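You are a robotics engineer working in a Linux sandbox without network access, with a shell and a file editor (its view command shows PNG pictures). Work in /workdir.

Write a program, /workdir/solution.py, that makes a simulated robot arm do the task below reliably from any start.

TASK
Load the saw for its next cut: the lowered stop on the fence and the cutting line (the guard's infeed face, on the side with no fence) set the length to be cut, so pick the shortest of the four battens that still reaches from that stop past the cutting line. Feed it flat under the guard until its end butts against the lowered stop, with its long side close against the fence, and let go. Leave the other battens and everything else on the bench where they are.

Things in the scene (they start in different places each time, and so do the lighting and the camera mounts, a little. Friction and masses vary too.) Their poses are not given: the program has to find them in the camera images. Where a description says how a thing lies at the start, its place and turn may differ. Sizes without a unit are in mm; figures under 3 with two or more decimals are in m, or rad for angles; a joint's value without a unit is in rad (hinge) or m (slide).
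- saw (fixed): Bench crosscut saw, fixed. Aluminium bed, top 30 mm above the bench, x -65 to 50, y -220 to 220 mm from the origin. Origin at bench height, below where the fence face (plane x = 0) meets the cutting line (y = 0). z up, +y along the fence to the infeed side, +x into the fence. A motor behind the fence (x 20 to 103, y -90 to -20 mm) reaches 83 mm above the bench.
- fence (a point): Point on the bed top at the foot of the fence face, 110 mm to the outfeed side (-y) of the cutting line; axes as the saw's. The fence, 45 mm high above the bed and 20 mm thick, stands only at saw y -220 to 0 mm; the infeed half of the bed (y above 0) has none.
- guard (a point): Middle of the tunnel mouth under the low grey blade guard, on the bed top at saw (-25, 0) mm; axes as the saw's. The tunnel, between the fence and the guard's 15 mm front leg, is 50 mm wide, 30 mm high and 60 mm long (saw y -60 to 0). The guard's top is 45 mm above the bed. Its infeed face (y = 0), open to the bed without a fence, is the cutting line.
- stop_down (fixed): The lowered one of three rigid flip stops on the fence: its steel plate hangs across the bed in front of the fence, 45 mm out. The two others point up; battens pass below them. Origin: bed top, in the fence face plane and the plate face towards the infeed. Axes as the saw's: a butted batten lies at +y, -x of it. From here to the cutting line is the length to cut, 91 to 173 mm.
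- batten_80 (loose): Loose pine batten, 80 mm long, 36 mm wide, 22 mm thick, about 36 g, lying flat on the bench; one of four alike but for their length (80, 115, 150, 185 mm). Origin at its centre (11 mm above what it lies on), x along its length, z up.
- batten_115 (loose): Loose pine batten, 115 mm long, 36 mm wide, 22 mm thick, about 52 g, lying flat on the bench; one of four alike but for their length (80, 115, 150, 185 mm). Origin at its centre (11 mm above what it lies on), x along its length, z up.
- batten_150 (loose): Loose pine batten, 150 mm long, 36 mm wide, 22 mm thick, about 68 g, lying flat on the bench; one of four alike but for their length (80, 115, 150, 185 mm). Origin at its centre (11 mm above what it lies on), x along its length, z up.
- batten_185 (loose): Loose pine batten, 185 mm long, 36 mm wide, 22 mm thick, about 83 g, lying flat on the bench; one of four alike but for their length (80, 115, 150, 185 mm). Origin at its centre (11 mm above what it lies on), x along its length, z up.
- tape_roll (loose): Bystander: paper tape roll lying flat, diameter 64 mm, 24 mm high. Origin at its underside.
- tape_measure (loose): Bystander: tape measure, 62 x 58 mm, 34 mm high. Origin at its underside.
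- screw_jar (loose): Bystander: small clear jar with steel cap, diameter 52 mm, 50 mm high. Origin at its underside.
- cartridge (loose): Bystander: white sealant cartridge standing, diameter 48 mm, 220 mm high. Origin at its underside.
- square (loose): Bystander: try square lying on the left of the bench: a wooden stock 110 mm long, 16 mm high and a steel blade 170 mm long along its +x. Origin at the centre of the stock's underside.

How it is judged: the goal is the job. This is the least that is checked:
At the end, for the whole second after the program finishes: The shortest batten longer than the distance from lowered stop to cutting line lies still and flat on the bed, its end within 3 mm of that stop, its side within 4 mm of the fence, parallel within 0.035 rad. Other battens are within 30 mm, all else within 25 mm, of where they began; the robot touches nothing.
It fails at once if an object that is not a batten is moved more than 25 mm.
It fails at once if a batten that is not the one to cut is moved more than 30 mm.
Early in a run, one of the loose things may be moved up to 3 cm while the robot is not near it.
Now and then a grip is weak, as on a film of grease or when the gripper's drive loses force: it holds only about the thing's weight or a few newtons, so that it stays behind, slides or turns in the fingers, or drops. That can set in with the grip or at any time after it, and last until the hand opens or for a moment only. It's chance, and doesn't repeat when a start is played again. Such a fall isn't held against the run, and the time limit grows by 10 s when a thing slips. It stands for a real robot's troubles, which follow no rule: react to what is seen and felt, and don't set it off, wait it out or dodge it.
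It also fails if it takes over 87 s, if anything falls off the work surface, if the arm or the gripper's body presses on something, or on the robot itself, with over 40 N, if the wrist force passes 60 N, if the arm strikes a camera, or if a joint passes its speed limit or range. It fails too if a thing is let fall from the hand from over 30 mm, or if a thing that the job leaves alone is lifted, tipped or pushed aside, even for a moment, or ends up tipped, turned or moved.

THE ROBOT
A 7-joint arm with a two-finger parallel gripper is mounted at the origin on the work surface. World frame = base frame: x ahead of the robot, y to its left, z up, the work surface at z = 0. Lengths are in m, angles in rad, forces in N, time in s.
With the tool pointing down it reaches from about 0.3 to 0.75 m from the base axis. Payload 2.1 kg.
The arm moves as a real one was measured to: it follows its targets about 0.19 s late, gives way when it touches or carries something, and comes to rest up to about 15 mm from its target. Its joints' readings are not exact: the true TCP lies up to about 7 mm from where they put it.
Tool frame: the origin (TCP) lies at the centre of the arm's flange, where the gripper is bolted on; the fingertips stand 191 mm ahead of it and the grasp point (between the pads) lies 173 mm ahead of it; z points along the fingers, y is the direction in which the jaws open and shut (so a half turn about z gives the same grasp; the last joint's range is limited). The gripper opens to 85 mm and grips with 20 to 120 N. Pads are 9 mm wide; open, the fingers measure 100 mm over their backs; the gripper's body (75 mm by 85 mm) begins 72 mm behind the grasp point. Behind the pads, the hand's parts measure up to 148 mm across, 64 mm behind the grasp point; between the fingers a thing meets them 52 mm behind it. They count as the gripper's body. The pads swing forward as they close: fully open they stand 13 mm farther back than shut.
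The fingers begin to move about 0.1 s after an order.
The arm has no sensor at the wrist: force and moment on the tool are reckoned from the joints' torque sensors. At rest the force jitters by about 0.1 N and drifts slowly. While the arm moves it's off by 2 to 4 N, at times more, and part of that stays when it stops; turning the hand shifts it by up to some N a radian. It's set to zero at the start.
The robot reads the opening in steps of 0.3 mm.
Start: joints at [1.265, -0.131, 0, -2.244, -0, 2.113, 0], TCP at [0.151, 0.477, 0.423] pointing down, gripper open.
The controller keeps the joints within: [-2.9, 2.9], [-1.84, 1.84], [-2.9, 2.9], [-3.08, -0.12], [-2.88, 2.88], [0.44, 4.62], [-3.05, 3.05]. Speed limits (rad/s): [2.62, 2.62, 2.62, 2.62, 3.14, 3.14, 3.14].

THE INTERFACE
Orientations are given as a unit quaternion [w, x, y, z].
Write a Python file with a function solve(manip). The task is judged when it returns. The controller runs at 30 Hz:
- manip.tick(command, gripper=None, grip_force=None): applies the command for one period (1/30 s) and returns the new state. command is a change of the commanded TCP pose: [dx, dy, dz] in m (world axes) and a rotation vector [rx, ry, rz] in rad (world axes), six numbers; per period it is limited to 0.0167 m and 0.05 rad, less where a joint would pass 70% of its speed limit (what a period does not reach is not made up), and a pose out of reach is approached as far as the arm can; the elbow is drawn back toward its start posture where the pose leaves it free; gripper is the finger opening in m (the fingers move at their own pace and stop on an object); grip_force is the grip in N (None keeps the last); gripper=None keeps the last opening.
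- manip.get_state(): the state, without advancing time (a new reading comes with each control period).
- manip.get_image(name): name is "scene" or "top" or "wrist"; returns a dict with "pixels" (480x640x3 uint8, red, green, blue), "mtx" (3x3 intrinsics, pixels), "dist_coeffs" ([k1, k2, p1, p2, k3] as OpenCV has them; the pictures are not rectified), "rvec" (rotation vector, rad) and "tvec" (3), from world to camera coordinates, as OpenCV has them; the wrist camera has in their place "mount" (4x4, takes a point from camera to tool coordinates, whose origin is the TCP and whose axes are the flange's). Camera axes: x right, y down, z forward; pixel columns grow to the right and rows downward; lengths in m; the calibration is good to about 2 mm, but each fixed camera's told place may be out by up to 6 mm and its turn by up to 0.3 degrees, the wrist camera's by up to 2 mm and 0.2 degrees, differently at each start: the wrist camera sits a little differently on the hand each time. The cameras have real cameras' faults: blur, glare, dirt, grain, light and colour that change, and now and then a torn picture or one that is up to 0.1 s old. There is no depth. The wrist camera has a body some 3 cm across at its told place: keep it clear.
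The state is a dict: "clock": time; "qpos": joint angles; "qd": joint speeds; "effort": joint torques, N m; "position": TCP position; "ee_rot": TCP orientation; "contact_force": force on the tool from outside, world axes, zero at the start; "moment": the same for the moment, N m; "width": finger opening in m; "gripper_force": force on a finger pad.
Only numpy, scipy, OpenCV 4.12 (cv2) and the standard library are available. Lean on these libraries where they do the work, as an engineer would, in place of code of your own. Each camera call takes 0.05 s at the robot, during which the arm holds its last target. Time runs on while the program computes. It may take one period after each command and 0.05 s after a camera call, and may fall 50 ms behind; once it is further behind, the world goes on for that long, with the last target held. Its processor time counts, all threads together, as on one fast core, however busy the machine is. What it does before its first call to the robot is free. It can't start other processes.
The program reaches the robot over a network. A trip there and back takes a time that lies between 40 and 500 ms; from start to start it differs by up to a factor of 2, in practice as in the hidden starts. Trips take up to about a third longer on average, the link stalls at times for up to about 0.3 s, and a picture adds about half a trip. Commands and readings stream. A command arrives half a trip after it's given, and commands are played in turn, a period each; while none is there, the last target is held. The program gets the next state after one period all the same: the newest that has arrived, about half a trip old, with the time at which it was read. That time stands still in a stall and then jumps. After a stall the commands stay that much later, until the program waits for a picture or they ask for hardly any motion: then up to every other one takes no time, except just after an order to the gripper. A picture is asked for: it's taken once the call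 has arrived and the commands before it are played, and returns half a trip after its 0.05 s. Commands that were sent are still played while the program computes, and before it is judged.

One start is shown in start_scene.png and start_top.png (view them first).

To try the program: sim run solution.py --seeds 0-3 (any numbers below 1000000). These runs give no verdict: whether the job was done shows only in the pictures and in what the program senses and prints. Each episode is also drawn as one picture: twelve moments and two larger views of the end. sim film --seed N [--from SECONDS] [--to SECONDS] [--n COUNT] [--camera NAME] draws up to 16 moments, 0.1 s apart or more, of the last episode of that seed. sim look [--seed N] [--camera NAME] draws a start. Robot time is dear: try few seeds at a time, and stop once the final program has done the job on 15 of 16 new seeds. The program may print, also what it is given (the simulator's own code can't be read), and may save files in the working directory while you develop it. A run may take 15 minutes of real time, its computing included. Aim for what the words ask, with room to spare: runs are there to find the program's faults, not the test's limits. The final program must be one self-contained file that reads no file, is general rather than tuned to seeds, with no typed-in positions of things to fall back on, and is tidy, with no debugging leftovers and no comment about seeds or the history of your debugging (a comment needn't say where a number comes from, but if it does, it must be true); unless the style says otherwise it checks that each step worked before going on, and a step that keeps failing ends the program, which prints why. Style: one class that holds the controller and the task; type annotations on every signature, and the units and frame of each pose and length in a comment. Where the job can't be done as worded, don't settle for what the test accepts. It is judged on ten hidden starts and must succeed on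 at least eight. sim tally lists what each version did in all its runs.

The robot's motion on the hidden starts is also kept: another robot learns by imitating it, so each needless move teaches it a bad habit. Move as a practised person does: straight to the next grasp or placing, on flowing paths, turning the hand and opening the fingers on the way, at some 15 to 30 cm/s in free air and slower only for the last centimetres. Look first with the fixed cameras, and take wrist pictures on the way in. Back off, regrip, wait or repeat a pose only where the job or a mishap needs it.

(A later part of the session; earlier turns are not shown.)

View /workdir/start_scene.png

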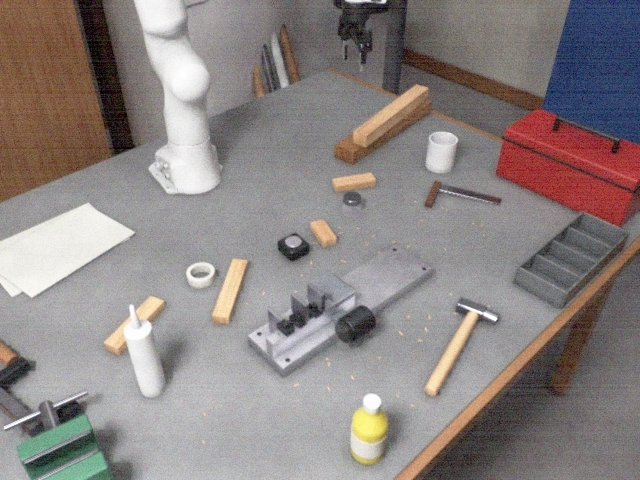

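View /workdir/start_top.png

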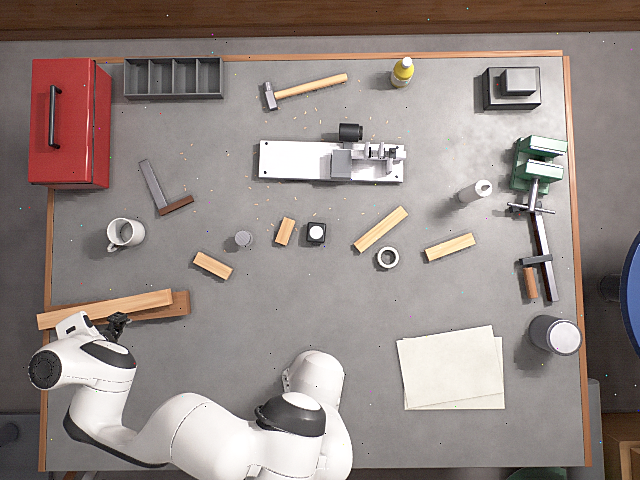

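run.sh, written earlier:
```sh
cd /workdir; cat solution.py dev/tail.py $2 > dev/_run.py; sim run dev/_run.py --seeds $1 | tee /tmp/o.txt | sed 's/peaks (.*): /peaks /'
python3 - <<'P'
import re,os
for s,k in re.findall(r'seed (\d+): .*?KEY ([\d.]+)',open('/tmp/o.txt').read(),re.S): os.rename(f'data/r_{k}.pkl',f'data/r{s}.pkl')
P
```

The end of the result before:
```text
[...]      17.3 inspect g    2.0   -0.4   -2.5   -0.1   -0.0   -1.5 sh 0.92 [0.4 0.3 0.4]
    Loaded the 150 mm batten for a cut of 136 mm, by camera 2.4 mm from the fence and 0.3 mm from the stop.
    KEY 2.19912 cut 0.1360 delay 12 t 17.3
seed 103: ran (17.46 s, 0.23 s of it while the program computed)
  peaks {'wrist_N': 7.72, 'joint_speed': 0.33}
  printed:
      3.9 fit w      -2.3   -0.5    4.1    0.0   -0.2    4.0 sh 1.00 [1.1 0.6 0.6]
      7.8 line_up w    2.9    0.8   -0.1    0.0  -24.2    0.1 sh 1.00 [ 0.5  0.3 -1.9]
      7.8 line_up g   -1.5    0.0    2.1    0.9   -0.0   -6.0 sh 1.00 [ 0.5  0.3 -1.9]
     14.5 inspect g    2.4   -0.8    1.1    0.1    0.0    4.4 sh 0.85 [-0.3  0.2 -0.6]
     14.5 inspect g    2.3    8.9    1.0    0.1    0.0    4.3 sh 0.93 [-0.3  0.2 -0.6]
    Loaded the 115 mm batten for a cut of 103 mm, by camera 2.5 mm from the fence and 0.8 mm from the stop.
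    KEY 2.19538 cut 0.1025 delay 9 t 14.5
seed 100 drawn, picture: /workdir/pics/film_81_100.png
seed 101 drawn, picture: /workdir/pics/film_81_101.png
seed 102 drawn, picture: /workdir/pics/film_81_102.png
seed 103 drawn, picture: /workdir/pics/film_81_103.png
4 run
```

```bash
cd /workdir && python3 dev/truth.py 100 101 102 103
```

View /workdir/pics/c.png

View /workdir/pics/film_81_102.png

```text
100 gap nose/guard 0.5 -0.3 share 0.97
101 gap nose/guard 2.3 1.0 share 0.97
102 gap nose/guard 1.0 1.0 share 0.99
103 gap nose/guard 1.8 2.0 share 0.94
```

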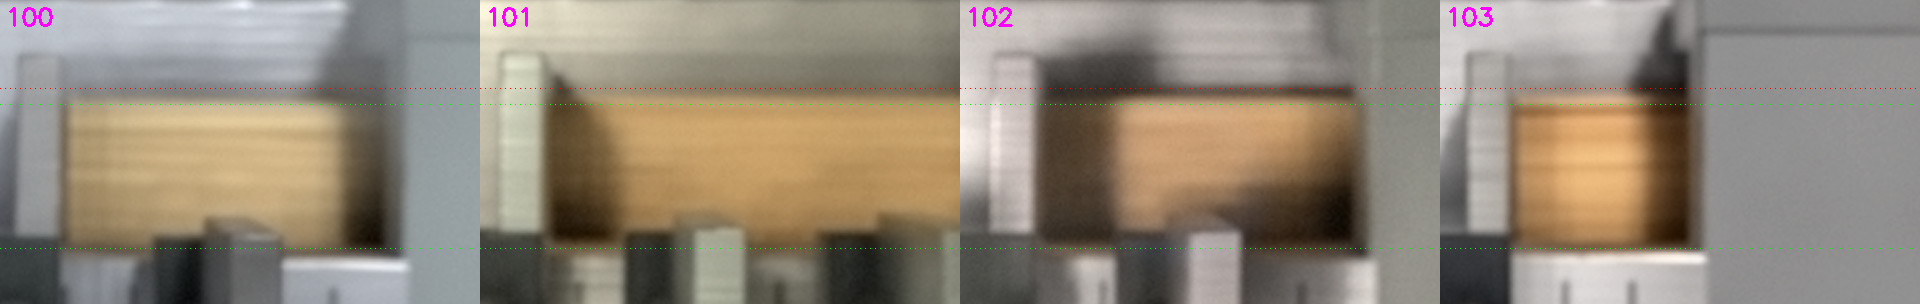

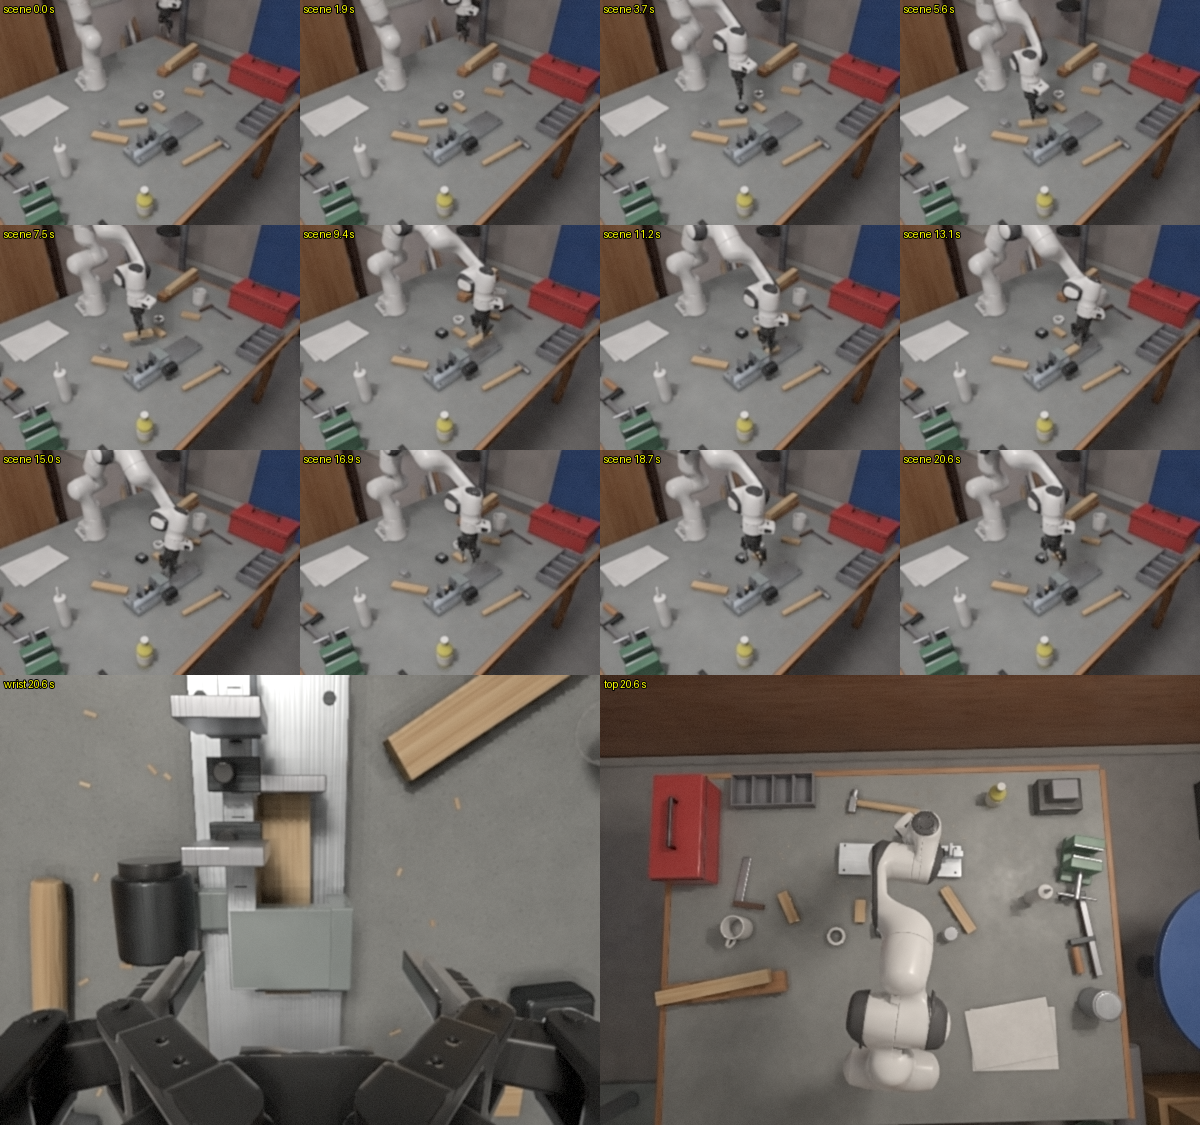

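```bash
cd /workdir && python3 - <<'P'
s=open('dev/tail.py').read()
s=s.replace("        j.wrist_view()\n","        j.wrist_view()\n        with suppress(RuntimeError): j.move([(pose(z=.08)@j.target,.4),(j.home,.4)])\n        j.hold(4);after=manip.get_image('top')\n").replace("dict(log=m.log,","dict(after=after,log=m.log,")
open('dev/tail.py','w').write(s)
open('dev/ba.py','w').write('''import sys,pickle,cv2,numpy as np
o=[]
for s in sys.argv[1:]:
    d=pickle.load(open(f'data/r{s}.pkl','rb'));a,b=[cv2.cvtColor(i['pixels'],cv2.COLOR_RGB2GRAY).astype('f4')[130:330,90:520] for i in (d['ims'][0][1],d['after'])]
    a*=130/np.median(a);b*=130/np.median(b)
    c=cv2.resize(np.clip(np.dstack([a,a,b]),0,255).astype('u1'),None,fx=2,fy=2,interpolation=cv2.INTER_CUBIC);cv2.putText(c,s,(5,25),0,.8,(255,0,255),2);o.append(c)
o+=[o[0]*0]*(len(o)%2);cv2.imwrite('pics/e.png',np.vstack([np.hstack(o[i:i+2]) for i in range(0,len(o),2)]))
''')
P
md5sum solution.py; bash dev/run.sh 104-107; python3 dev/truth.py 104 105 106 107; python3 dev/ba.py 104 105 106 107
```

View /workdir/pics/c.png

View /workdir/pics/e.png

```text
1f1e12e90439f2416a77b1a958b7a794  solution.py
seed 104: ran (25.09 s, 0.18 s of it while the program computed)
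  peaks {'wrist_N': 6.86, 'joint_speed': 0.48}
  printed:
      5.2 fit w      -2.6    1.5    0.5    0.4    0.1    0.9 sh 0.96 [-0.5 -0.8  0.1]
     10.9 line_up w   -0.7   -0.5    0.3    0.0    5.2   -0.3 sh 0.95 [-0.  -0.2 -1. ]
     10.9 line_up g   10.4   -0.0    0.2    0.5    0.0  -11.9 sh 1.00 [-0.  -0.2 -1. ]
     18.5 inspect g    1.4   -0.8    0.0    0.1   -0.1    0.5 sh 0.96 [-0.2  1.1 -0.6]
    Loaded the 150 mm batten for a cut of 129 mm, by camera 1.0 mm from the fence and 0.8 mm from the stop.
    KEY 2.19882 cut 0.1285 delay 13 t 18.5
seed 105: ran (26.25 s, 0.19 s of it while the program computed)
  peaks {'wrist_N': 7.03, 'joint_speed': 0.43}
  printed:
      4.8 fit w      -1.7    1.3    2.6   -0.0    0.1   -1.2 sh 1.00 [ 2.3 -2.1  0.4]
     10.4 line_up w    1.1    2.3   -0.0    0.0   56.7    0.7 sh 0.98 [-0.6 -0.1 -0.8]
     10.4 line_up g   -6.8    0.0    2.4    0.7    0.0   -7.1 sh 1.00 [-0.6 -0.1 -0.8]
     19.5 inspect g    1.2   -0.2    1.8    0.0   -0.0    4.4 sh 0.97 [-0.  -0.6 -0.1]
    Loaded the 185 mm batten for a cut of 172 mm, by camera 2.0 mm from the fence and 1.8 mm from the stop.
    KEY 2.14538 cut 0.1715 delay 12 t 19.5
seed 106: ran (24.79 s, 0.26 s of it while the program computed)
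  peaks {'wrist_N': 8.48, 'joint_speed': 0.37}
  printed:
      5.2 fit w      -2.3    1.4    0.2   -0.0    0.2    9.6 sh 1.00 [-1.2 -0.2  1.2]
      9.7 line_up w    2.4    0.1    0.1   -0.0   12.4   -0.4 sh 1.00 [-0.5 -1.   0.1]
      9.7 line_up g    1.2   -0.0   -2.6   -0.3    0.0   -3.8 sh 1.00 [-0.5 -1.   0.1]
     17.7 inspect g    1.5    1.8   -1.6    0.0   -0.1    1.4 sh 0.83 [-0.9 -0.8  1.4]
     17.7 inspect g    1.5   -0.5   -1.5    0.0   -0.2    1.3 sh 0.77 [-0.9 -0.8  1.4]
     17.7 inspect g    1.6   -0.9   -1.3   -0.0   -0.0    2.3 sh 0.78 [-0.9 -0.8  1.4]
    Loaded the 150 mm batten for a cut of 137 mm, by camera 2.0 mm from the fence and 0.3 mm from the stop.
    KEY 2.18847 cut 0.1370 delay 12 t 17.7
seed 107: ran (24.09 s, 0.17 s of it while the program computed)
  peaks {'wrist_N': 9.31, 'joint_speed': 0.41}
  printed:
      5.2 fit w      -1.8    0.2    0.2    0.0    0.1   -0.4 sh 1.00 [2.6 3.2 0.1]
     10.3 line_up w    3.6    0.7    0.2    0.0  -34.0    0.3 sh 1.00 [ 2.4  1.6 -0.1]
     10.3 line_up g   -0.7    0.0    0.9    0.0   -0.0  -10.0 sh 0.98 [ 2.4  1.6 -0.1]
     17.6 inspect g    1.8   -0.8   -0.3    0.1   -0.0    1.3 sh 0.90 [3.2 1.6 0.6]
    Loaded the 115 mm batten for a cut of 102 mm, by camera 2.4 mm from the fence and -0.7 mm from the stop.
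    KEY 2.21214 cut 0.1015 delay 13 t 17.6
seed 104 drawn, picture: /workdir/pics/film_85_104.png
seed 105 drawn, picture: /workdir/pics/film_85_105.png
seed 106 drawn, picture: /workdir/pics/film_85_106.png
seed 107 drawn, picture: /workdir/pics/film_85_107.png
4 run
104 gap nose/guard 1.9 1.0 share 0.68
105 gap nose/guard 1.8 1.3 share 0.98
106 gap nose/guard 1.0 1.3 share 0.97
107 gap nose/guard 0.8 0.5 share 0.97
```

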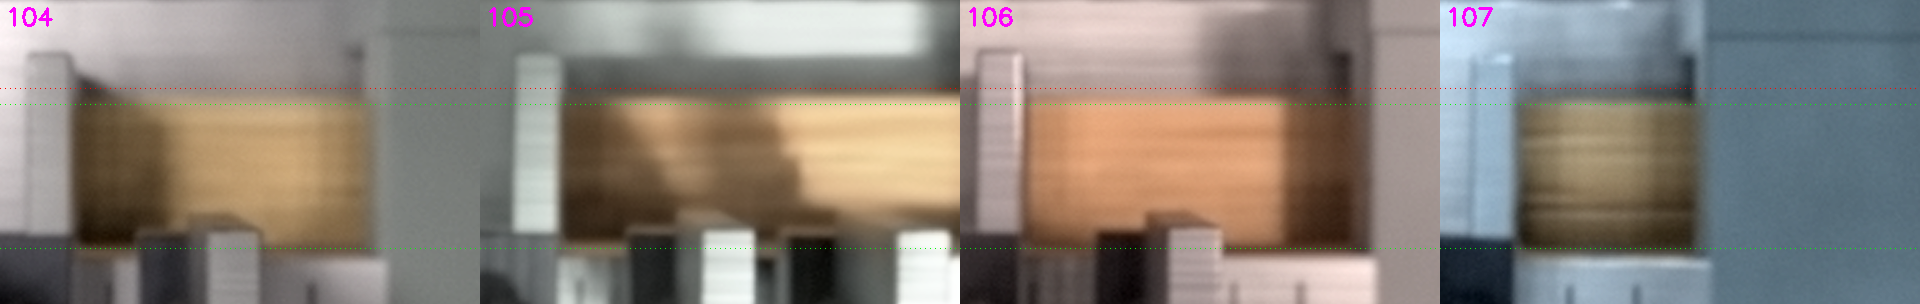

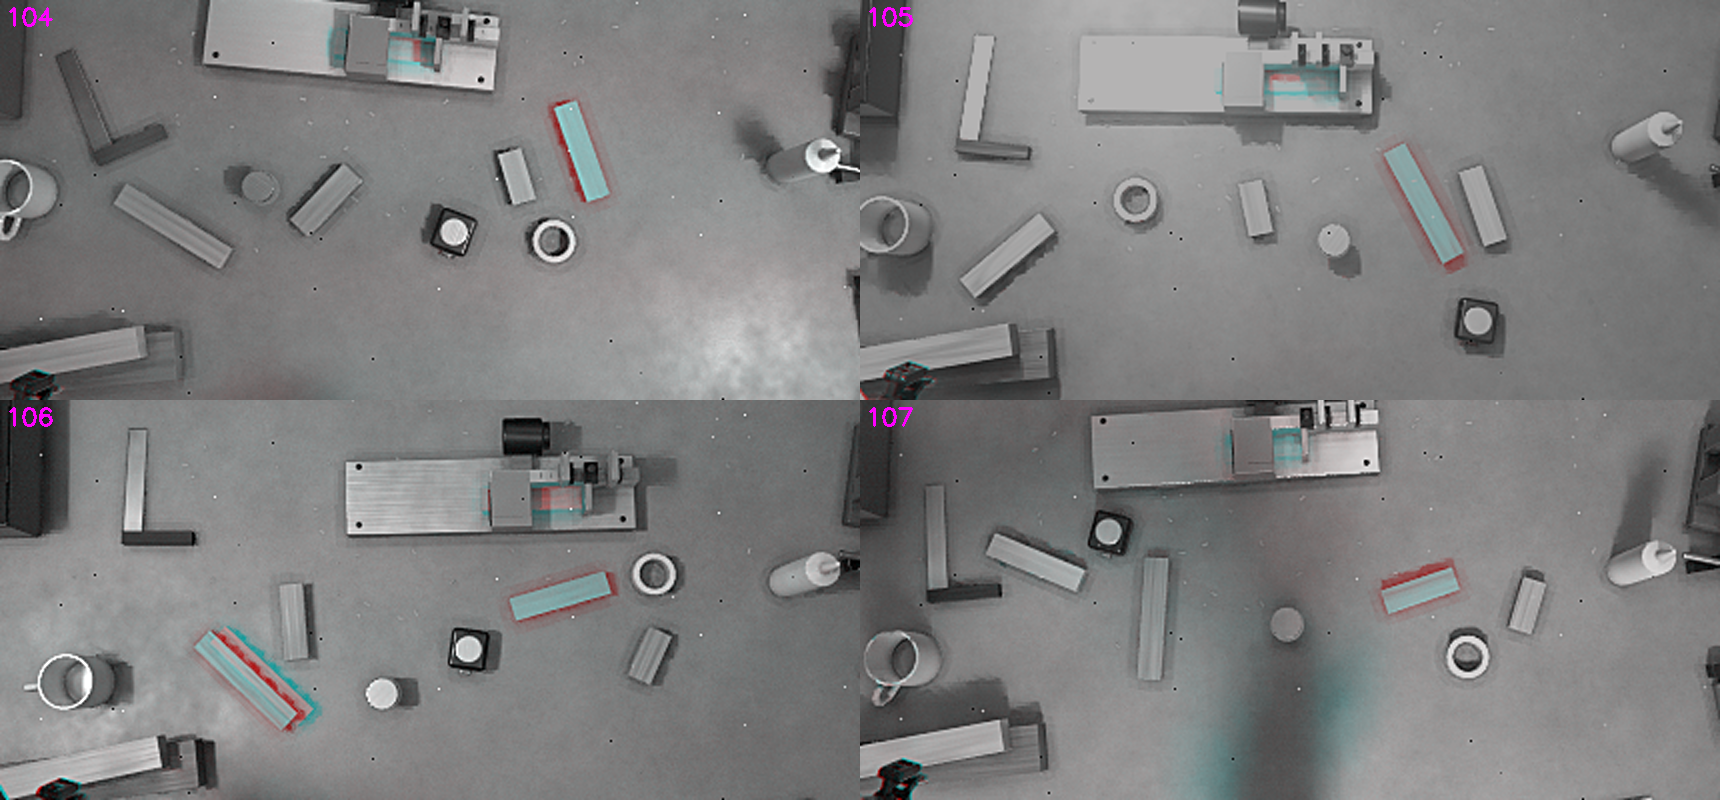

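```bash
cd /workdir && python3 - <<'P'
import pickle
from solution import *
d=pickle.load(open('data/r106.pkl','rb'))
vs=[make_view(i,np.linalg.inv(displaced(np.eye(4),np.r_[i['tvec'],i['rvec']]))) for _,i,_ in d['ims'][:2]]
b=find_battens(*vs,d['saw'])[0.185]
P=np.array([(kinematics(l[2]['qpos'])[0]@HAND)[:3,3] for l in d['log']]);L=transform(np.linalg.inv(b),P)
print('closest fingertip approach mm',1e3*np.linalg.norm(np.maximum(abs(L)-[.0925,.018,.011],0),axis=1).min())
P
bash dev/run.sh 108-111; python3 dev/truth.py 108 109 110 111; python3 dev/ba.py 108 109 110 111
```

View /workdir/pics/c.png

View /workdir/pics/e.png

```text
closest fingertip approach mm 167.04456589918473
seed 108: ran (21.38 s, 0.23 s of it while the program computed)
  peaks {'wrist_N': 7.06, 'joint_speed': 0.3}
  printed:
      3.3 fit w      -3.5    0.3    1.1   -0.0    0.0   17.7 sh 0.99 [-0.2 -0.4 -0.2]
      7.5 line_up w    1.3    0.5    0.4   -0.0   11.9   -0.1 sh 1.00 [ 0.1 -0.4 -1.2]
      7.5 line_up g    3.0   -0.0   -0.2    0.6    0.0   -8.9 sh 1.00 [ 0.1 -0.4 -1.2]
     15.1 inspect g    1.7    0.9    0.0   -0.1    0.1   -0.4 sh 0.85 [-0.6 -0.3 -1.2]
     15.1 inspect g    1.7    2.0   -0.1   -0.0    0.0   -1.0 sh 0.71 [-0.6 -0.3 -1.2]
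     15.1 inspect g    1.7   -3.0   -0.1   -0.0    0.0   -0.7 sh 0.71 [-0.6 -0.3 -1.2]
    Loaded the 115 mm batten for a cut of 102 mm, by camera 1.1 mm from the fence and -0.2 mm from the stop.
    KEY 2.15691 cut 0.1020 delay 12 t 15.1
seed 109: ran (22.27 s, 0.17 s of it while the program computed)
  peaks {'wrist_N': 7.8, 'joint_speed': 0.42}
  printed:
      3.9 fit w      -2.6   -0.6    2.1    0.0    0.1   -3.9 sh 1.00 [-0.3 -0.2  0.5]
      8.1 line_up w    1.0    2.0    0.1    0.1   15.8   -0.2 sh 1.00 [-2.7 -2.4  0.1]
      8.1 line_up g    3.9   -0.0   -1.0    0.1    0.0  -14.5 sh 0.98 [-2.7 -2.4  0.1]
     15.9 inspect g    0.8   -0.6   -0.6    0.1   -0.1    0.3 sh 0.86 [ 0.7 -1.   0.4]
    Loaded the 115 mm batten for a cut of 100 mm, by camera 2.8 mm from the fence and -0.2 mm from the stop.
    KEY 2.20918 cut 0.1005 delay 11 t 15.9
seed 110: ran (23.22 s, 0.17 s of it while the program computed)
  peaks {'wrist_N': 9.18, 'joint_speed': 0.42}
  printed:
      4.3 fit w      -2.8    0.0    2.1   -0.0   -0.1    7.4 sh 1.00 [ 1.   4.  -0.5]
      8.9 line_up w    0.0    0.5    0.3    0.0   57.0    0.7 sh 1.00 [-0.1  1.1 -0.8]
      8.9 line_up g   16.4   -0.0    0.1    0.2    0.0   -9.0 sh 0.99 [-0.1  1.1 -0.8]
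     16.6 inspect g    2.2   -1.1   -0.3    0.1   -0.1   -1.5 sh 0.93 [ 0.7  0.7 -0.5]
    Loaded the 150 mm batten for a cut of 132 mm, by camera 1.4 mm from the fence and -1.2 mm from the stop.
    KEY 2.16612 cut 0.1320 delay 13 t 16.6
seed 111: ran (24.78 s, 0.25 s of it while the program computed)
  peaks {'wrist_N': 7.92, 'joint_speed': 0.41}
  printed:
      3.5 fit w      -3.1   -0.3    3.6   -0.0   -0.2   -6.3 sh 1.00 [0.2 0.3 0.4]
      8.5 line_up w   -1.4    0.0    0.4    0.0   18.7   -0.8 sh 0.95 [-1.7 -0.4 -0.4]
      8.5 line_up g    4.6   -0.0   -2.0   -0.5    0.0   -4.5 sh 1.00 [-1.7 -0.4 -0.4]
     17.7 inspect g    1.2   -1.2   -1.6   -0.0   -0.0   -2.0 sh 0.81 [-0.2  0.4 -0.4]
     17.7 inspect g    1.2    1.7   -1.5   -0.1   -0.0   -1.7 sh 0.71 [-0.2  0.4 -0.4]
     17.7 inspect g    1.2    1.5   -1.4   -0.1    0.0   -1.7 sh 0.68 [-0.2  0.4 -0.4]
    Loaded the 185 mm batten for a cut of 166 mm, by camera 1.9 mm from the fence and -2.7 mm from the stop.
    KEY 2.22124 cut 0.1660 delay 14 t 17.7
seed 108 drawn, picture: /workdir/pics/film_89_108.png
seed 109 drawn, picture: /workdir/pics/film_89_109.png
seed 110 drawn, picture: /workdir/pics/film_89_110.png
seed 111 drawn, picture: /workdir/pics/film_89_111.png
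4 run
108 gap nose/guard 0.3 0.0 share 0.98
109 gap nose/guard 1.8 2.3 share 0.73
110 gap nose/guard 1.0 0.8 share 0.94
111 gap nose/guard 1.8 2.3 share 0.81
```

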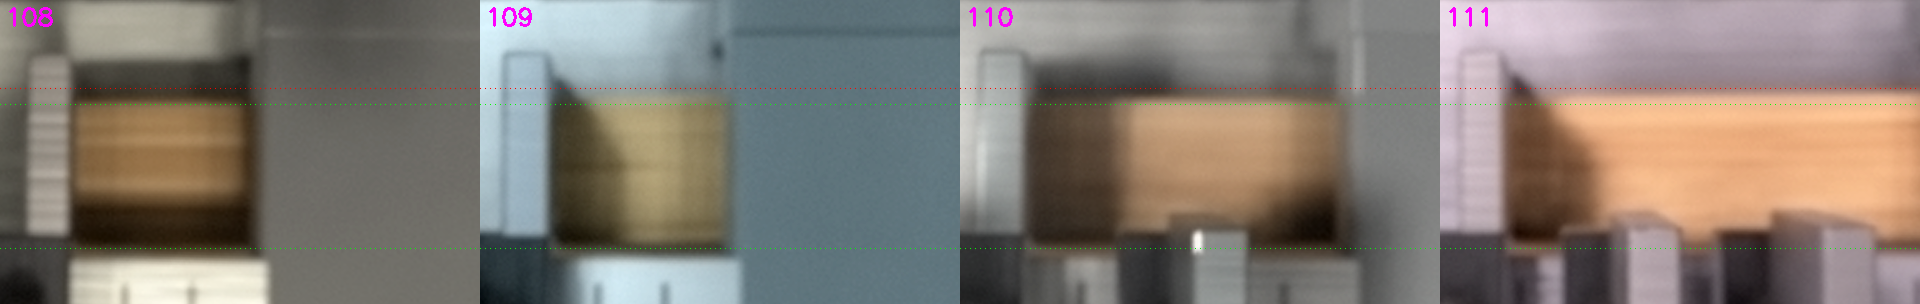

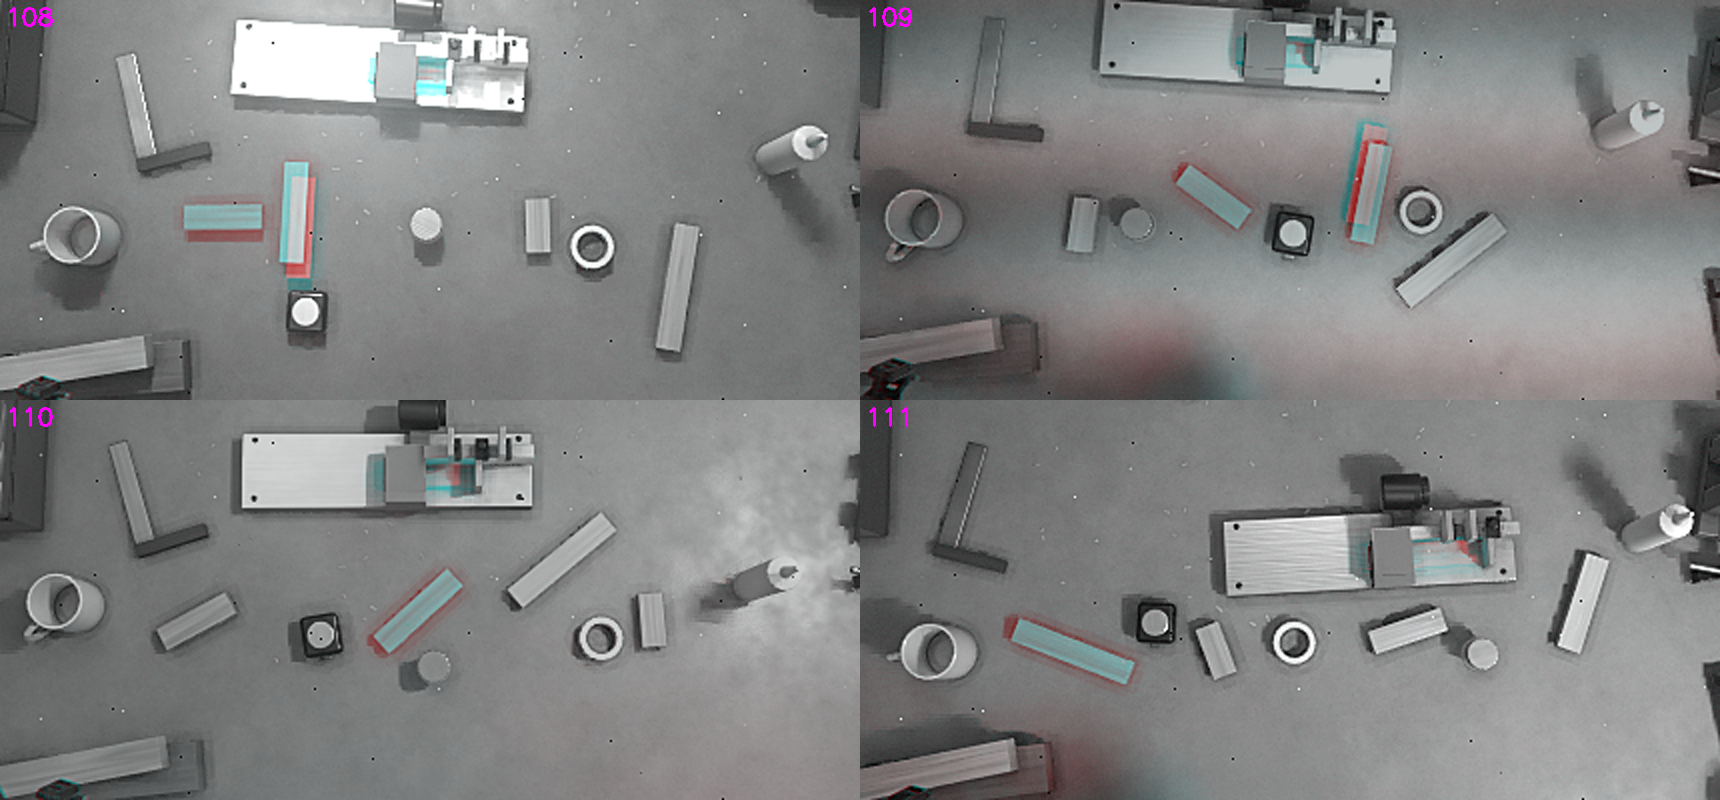

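```bash
cd /workdir && md5sum solution.py && python3 - <<'P'
import pickle
from solution import *
fv=lambda i:make_view(i,np.linalg.inv(displaced(np.eye(4),np.r_[i['tvec'],i['rvec']])))
for s in (108,109):
    d=pickle.load(open(f'data/r{s}.pkl','rb'))
    b=find_battens(fv(d['ims'][0][1]),fv(d['ims'][1][1]),d['saw'])[0.15]
    a=find_battens(fv(d['after']),fv(d['after']),d['saw'])[0.15]
    P=np.array([(kinematics(l[2]['qpos'])[0]@HAND)[:3,3] for l in d['log']]);L=transform(np.linalg.inv(b),P)
    print(s,'moved',np.round(1e3*(a-b)[:2,3]),'closest fingertips mm %.0f'%(1e3*np.linalg.norm(np.maximum(abs(L)-[.075,.018,.011],0),axis=1).min()))
    if s==108:
        _,im,st=d['ims'][2];v=make_view(im,kinematics(st['qpos'])[0]@im['mount']);o=im['pixels'][...,::-1].copy()
        for T,c in((b,(255,255,0)),(a,(0,0,255))):
            for p in project(v,transform(T,batten_outline(.15,relative(T,v['camera'])[:3,3])[:,:3])): cv2.circle(o,tuple(int(x) for x in p),1,c,-1)
        cv2.imwrite('pics/d.png',o);print('picture at',st['clock'])
P
```

View /workdir/pics/d.png

```text
1f1e12e90439f2416a77b1a958b7a794  solution.py
108 moved [-22. -11.] closest fingertips mm 86
picture at 3.3333
109 moved [26.  7.] closest fingertips mm 228
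```

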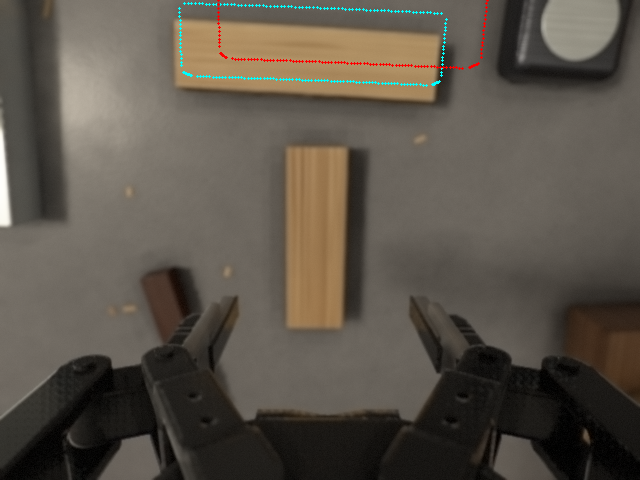

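```bash
cd /workdir && sim film --seed 108 --from 3.3 --to 9.3 --n 16 --camera scene
```

```text
picture: /workdir/pics/part_4_108.png
```

View /workdir/pics/part_4_108.png

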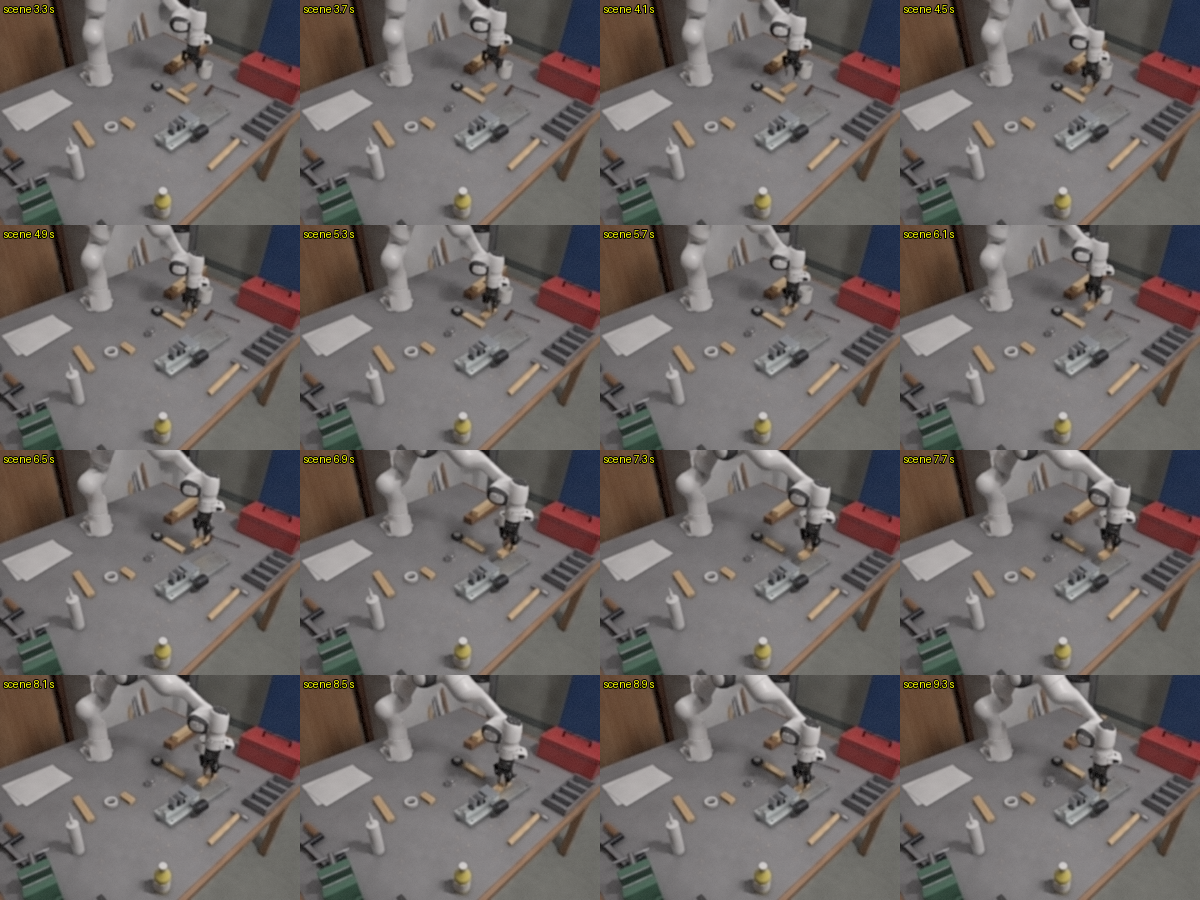

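```bash
cd /workdir && python3 - <<'P'
import pickle
from solution import *
im=cv2.imread('pics/part_4_108.png');t=[im[225*(i//4):,300*(i%4):][70:115,145:205] for i in range(16)]
t=[cv2.resize(x,None,fx=6,fy=6,interpolation=cv2.INTER_CUBIC) for x in t]
for x in t: cv2.drawMarker(x,(258,198),(0,0,255),0,14)
cv2.imwrite('pics/d.png',np.vstack([np.hstack(t[i:i+4]) for i in range(0,16,4)]))
fv=lambda i:make_view(i,np.linalg.inv(displaced(np.eye(4),np.r_[i['tvec'],i['rvec']])))
d=pickle.load(open('data/r108.pkl','rb'));b=find_battens(fv(d['ims'][0][1]),fv(d['ims'][1][1]),d['saw'])[0.15]
c=[[x,y,-.008] for x in np.linspace(-.0575,.0575,9) for y in(-.018,0,.018)]
print('carried clearance mm',1e3*min(np.linalg.norm(np.maximum(abs(transform(relative(b,kinematics(l[2]['qpos'])[0]@HAND),c))-[.075,.018,.011],0),axis=1).min() for l in d['log'] if l[2]['width']<.04))
P
```

View /workdir/pics/d.png

```text
carried clearance mm 39.60048935160984
```

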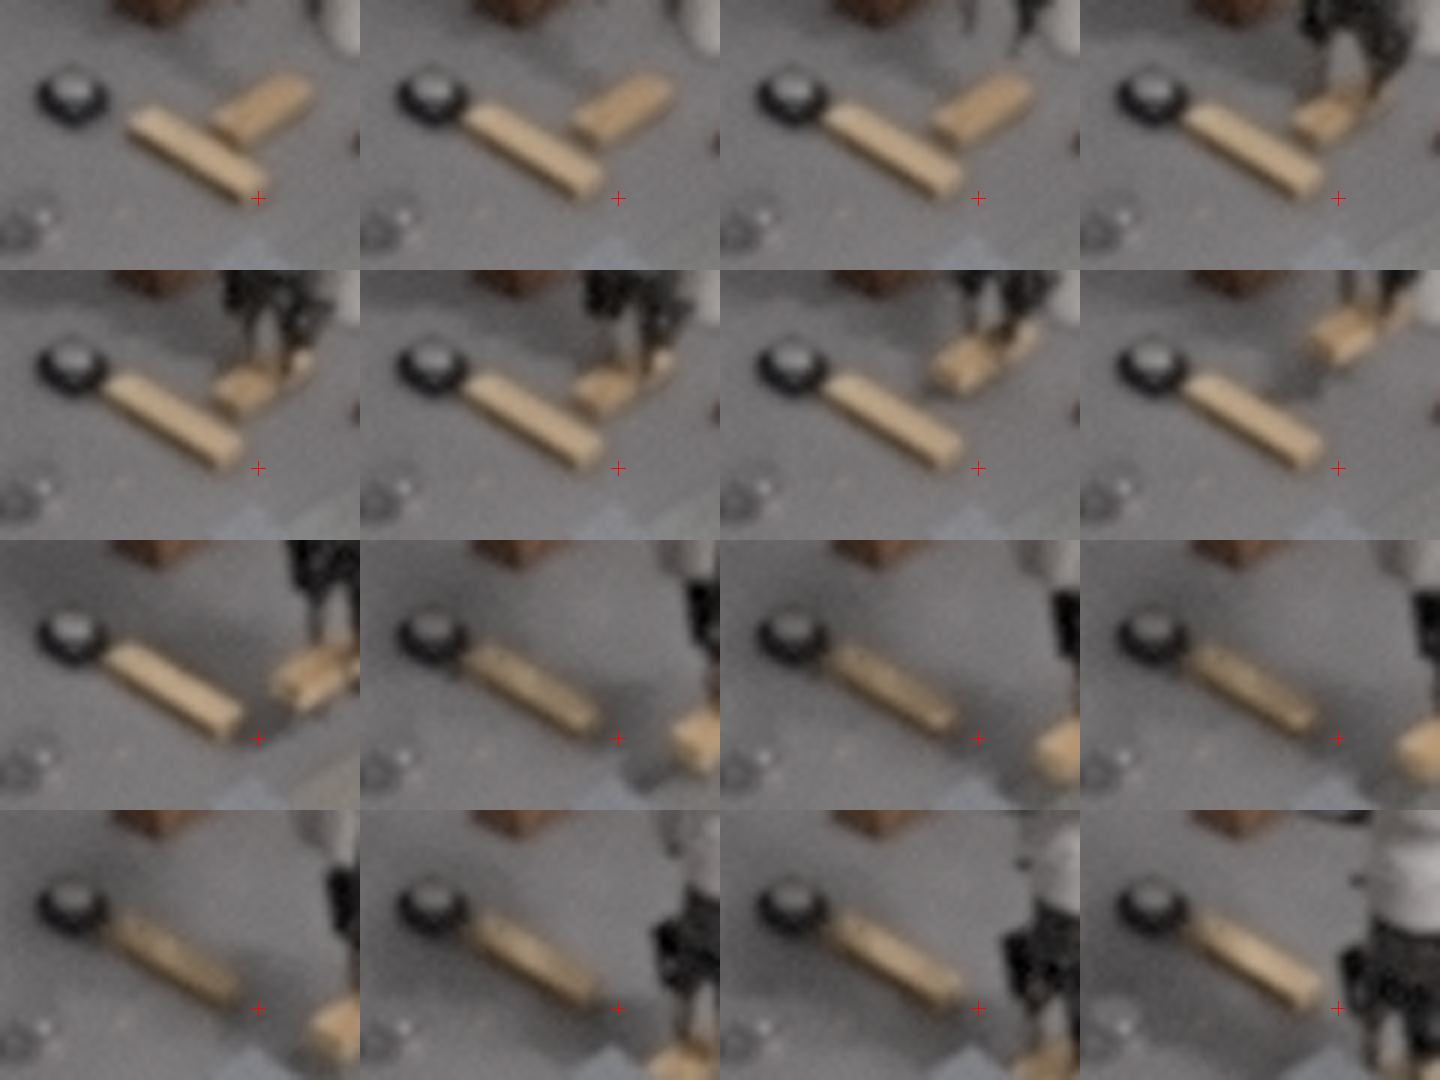

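```bash
cd /workdir && md5sum solution.py && sim run solution.py --seeds 112-115 | tee /tmp/last.txt; python3 - <<'P'
import re,cv2,numpy as np
fs=re.findall(r'picture: (\S+)',open('/tmp/last.txt').read())
o=[]
for f in fs:
    im=cv2.imread(f);o.append(np.hstack([cv2.resize(im[:225,:300],(600,450),interpolation=cv2.INTER_CUBIC),cv2.resize(im[450:675,900:],(600,450),interpolation=cv2.INTER_CUBIC),im[675:1125,:600]]))
cv2.imwrite('pics/d.png',np.vstack(o))
P
```

View /workdir/pics/d.png

```text
1f1e12e90439f2416a77b1a958b7a794  solution.py
seed 112: ran (16.59 s, 0.17 s of it while the program computed)
  peaks (forces smoothed over 0.04 s; joint_speed as a share of its limit): {'wrist_N': 7.27, 'joint_speed': 0.41}
  printed:
    Loaded the 150 mm batten for a cut of 130 mm, by camera 1.4 mm from the fence and 0.8 mm from the stop.
seed 113: ran (17.94 s, 0.17 s of it while the program computed)
  peaks (forces smoothed over 0.04 s; joint_speed as a share of its limit): {'wrist_N': 6.74, 'joint_speed': 0.3}
  printed:
    Loaded the 185 mm batten for a cut of 171 mm, by camera 1.0 mm from the fence and -0.2 mm from the stop.
seed 114: ran (18.15 s, 0.17 s of it while the program computed)
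  peaks (forces smoothed over 0.04 s; joint_speed as a share of its limit): {'wrist_N': 8.67, 'joint_speed': 0.43}
  printed:
    Loaded the 150 mm batten for a cut of 137 mm, by camera 1.5 mm from the fence and 0.3 mm from the stop.
seed 115: ran (18.44 s, 0.17 s of it while the program computed)
  peaks (forces smoothed over 0.04 s; joint_speed as a share of its limit): {'wrist_N': 6.28, 'joint_speed': 0.4}
  printed:
    Loaded the 185 mm batten for a cut of 171 mm, by camera 1.0 mm from the fence and -1.7 mm from the stop.
seed 112 drawn, picture: /workdir/pics/film_93_112.png
seed 113 drawn, picture: /workdir/pics/film_93_113.png
seed 114 drawn, picture: /workdir/pics/film_93_114.png
seed 115 drawn, picture: /workdir/pics/film_93_115.png
4 run
```

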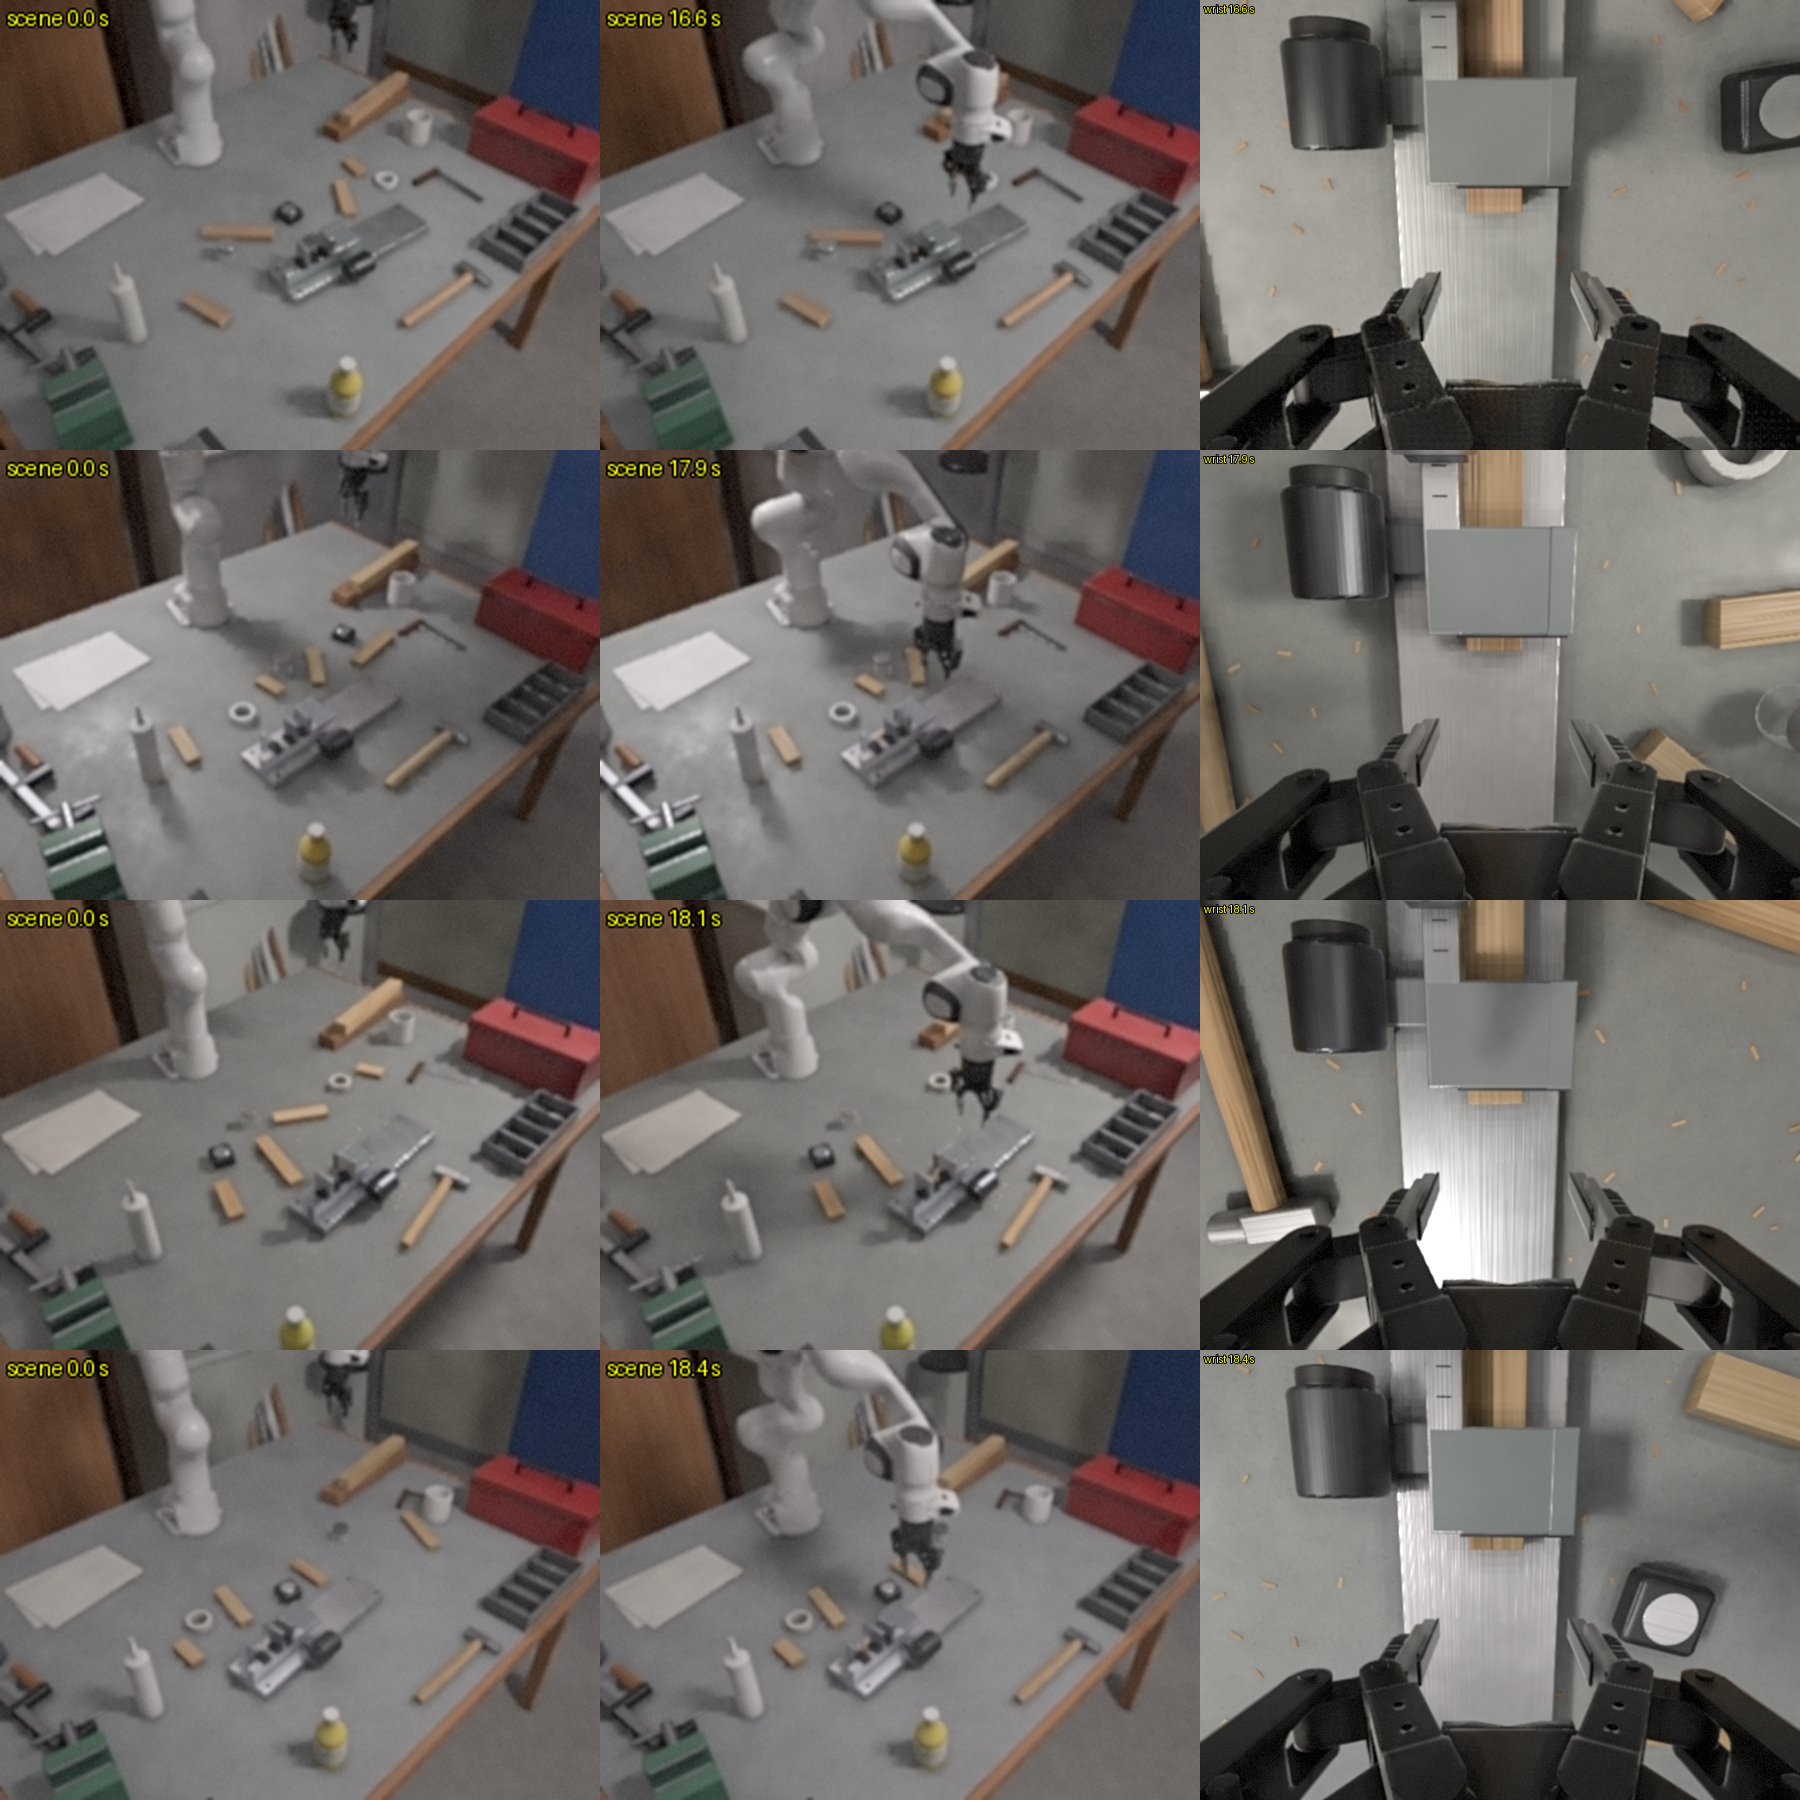

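```bash
cd /workdir && sim tally | tail -40; grep -niE "seed|debug|todo|pickle|open\(" solution.py; python3 - <<'P'
import ast,re
s=open('solution.py').read();t=ast.parse(s)
print('classes',[n.name for n in ast.walk(t) if isinstance(n,ast.ClassDef)])
print('unannotated',[n.name for n in ast.walk(t) if isinstance(n,ast.FunctionDef) and (n.returns is None or any(a.annotation is None and a.arg!='self' for a in n.args.args))])
names={n.name for n in ast.walk(t) if isinstance(n,ast.FunctionDef)}|{n.id for n in ast.walk(t) if isinstance(n,ast.Name) and n.id.isupper()}
print('unused',[n for n in names if len(re.findall(r'\b'+n+r'\b',s))<2])
P
md5sum solution.py
```

```text
versions 1-4: 44 runs
version 5, dev/_run.py: 3 runs, on seeds 3-5; peak wrist force 60 N, highest fall 0 mm, largest shift of a thing to be left alone 0 mm
version 6, dev/_run.py: 3 runs, on seeds 1-3; peak wrist force 26 N, highest fall 46 mm, largest shift of a thing to be left alone 0 mm
version 7, dev/_run.py: 3 runs, on seeds 1-3; peak wrist force 17 N, highest fall 0 mm, largest shift of a thing to be left alone 0 mm
version 8, dev/_run.py: 4 runs, on seeds 6-9; peak wrist force 15 N, highest fall 0 mm, largest shift of a thing to be left alone 0 mm
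version 9, dev/_run.py: 4 runs, on seeds 10-13; peak wrist force 47 N, highest fall 61 mm, largest shift of a thing to be left alone 1 mm
version 10, dev/_run.py: 4 runs, on seeds 10,12,14-15; peak wrist force 16 N, highest fall 52 mm, largest shift of a thing to be left alone 10 mm
version 11, dev/_run.py: 4 runs, on seeds 12,14,16-17; peak wrist force 36 N, highest fall 52 mm, largest shift of a thing to be left alone 49 mm
version 12, dev/_run.py: 6 runs, on seeds 16,18-22; peak wrist force 10 N, highest fall 0 mm, largest shift of a thing to be left alone 0 mm
version 13, dev/_run.py: 2 runs, on seeds 23-24; peak wrist force 19 N, highest fall 0 mm, largest shift of a thing to be left alone 0 mm
version 14, dev/_run.py: 4 runs, on seeds 100-103; peak wrist force 9 N, highest fall 0 mm, largest shift of a thing to be left alone 0 mm
version 15, dev/_run.py: 8 runs, on seeds 104-111; peak wrist force 9 N, highest fall 0 mm, largest shift of a thing to be left alone 0 mm
version 16, solution.py as it stands: 4 runs, on seeds 112-115; peak wrist force 9 N, highest fall 0 mm, largest shift of a thing to be left alone 0 mm
classes ['SawLoader']
unannotated []
unused ['__init__']
1f1e12e90439f2416a77b1a958b7a794  solution.py
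```

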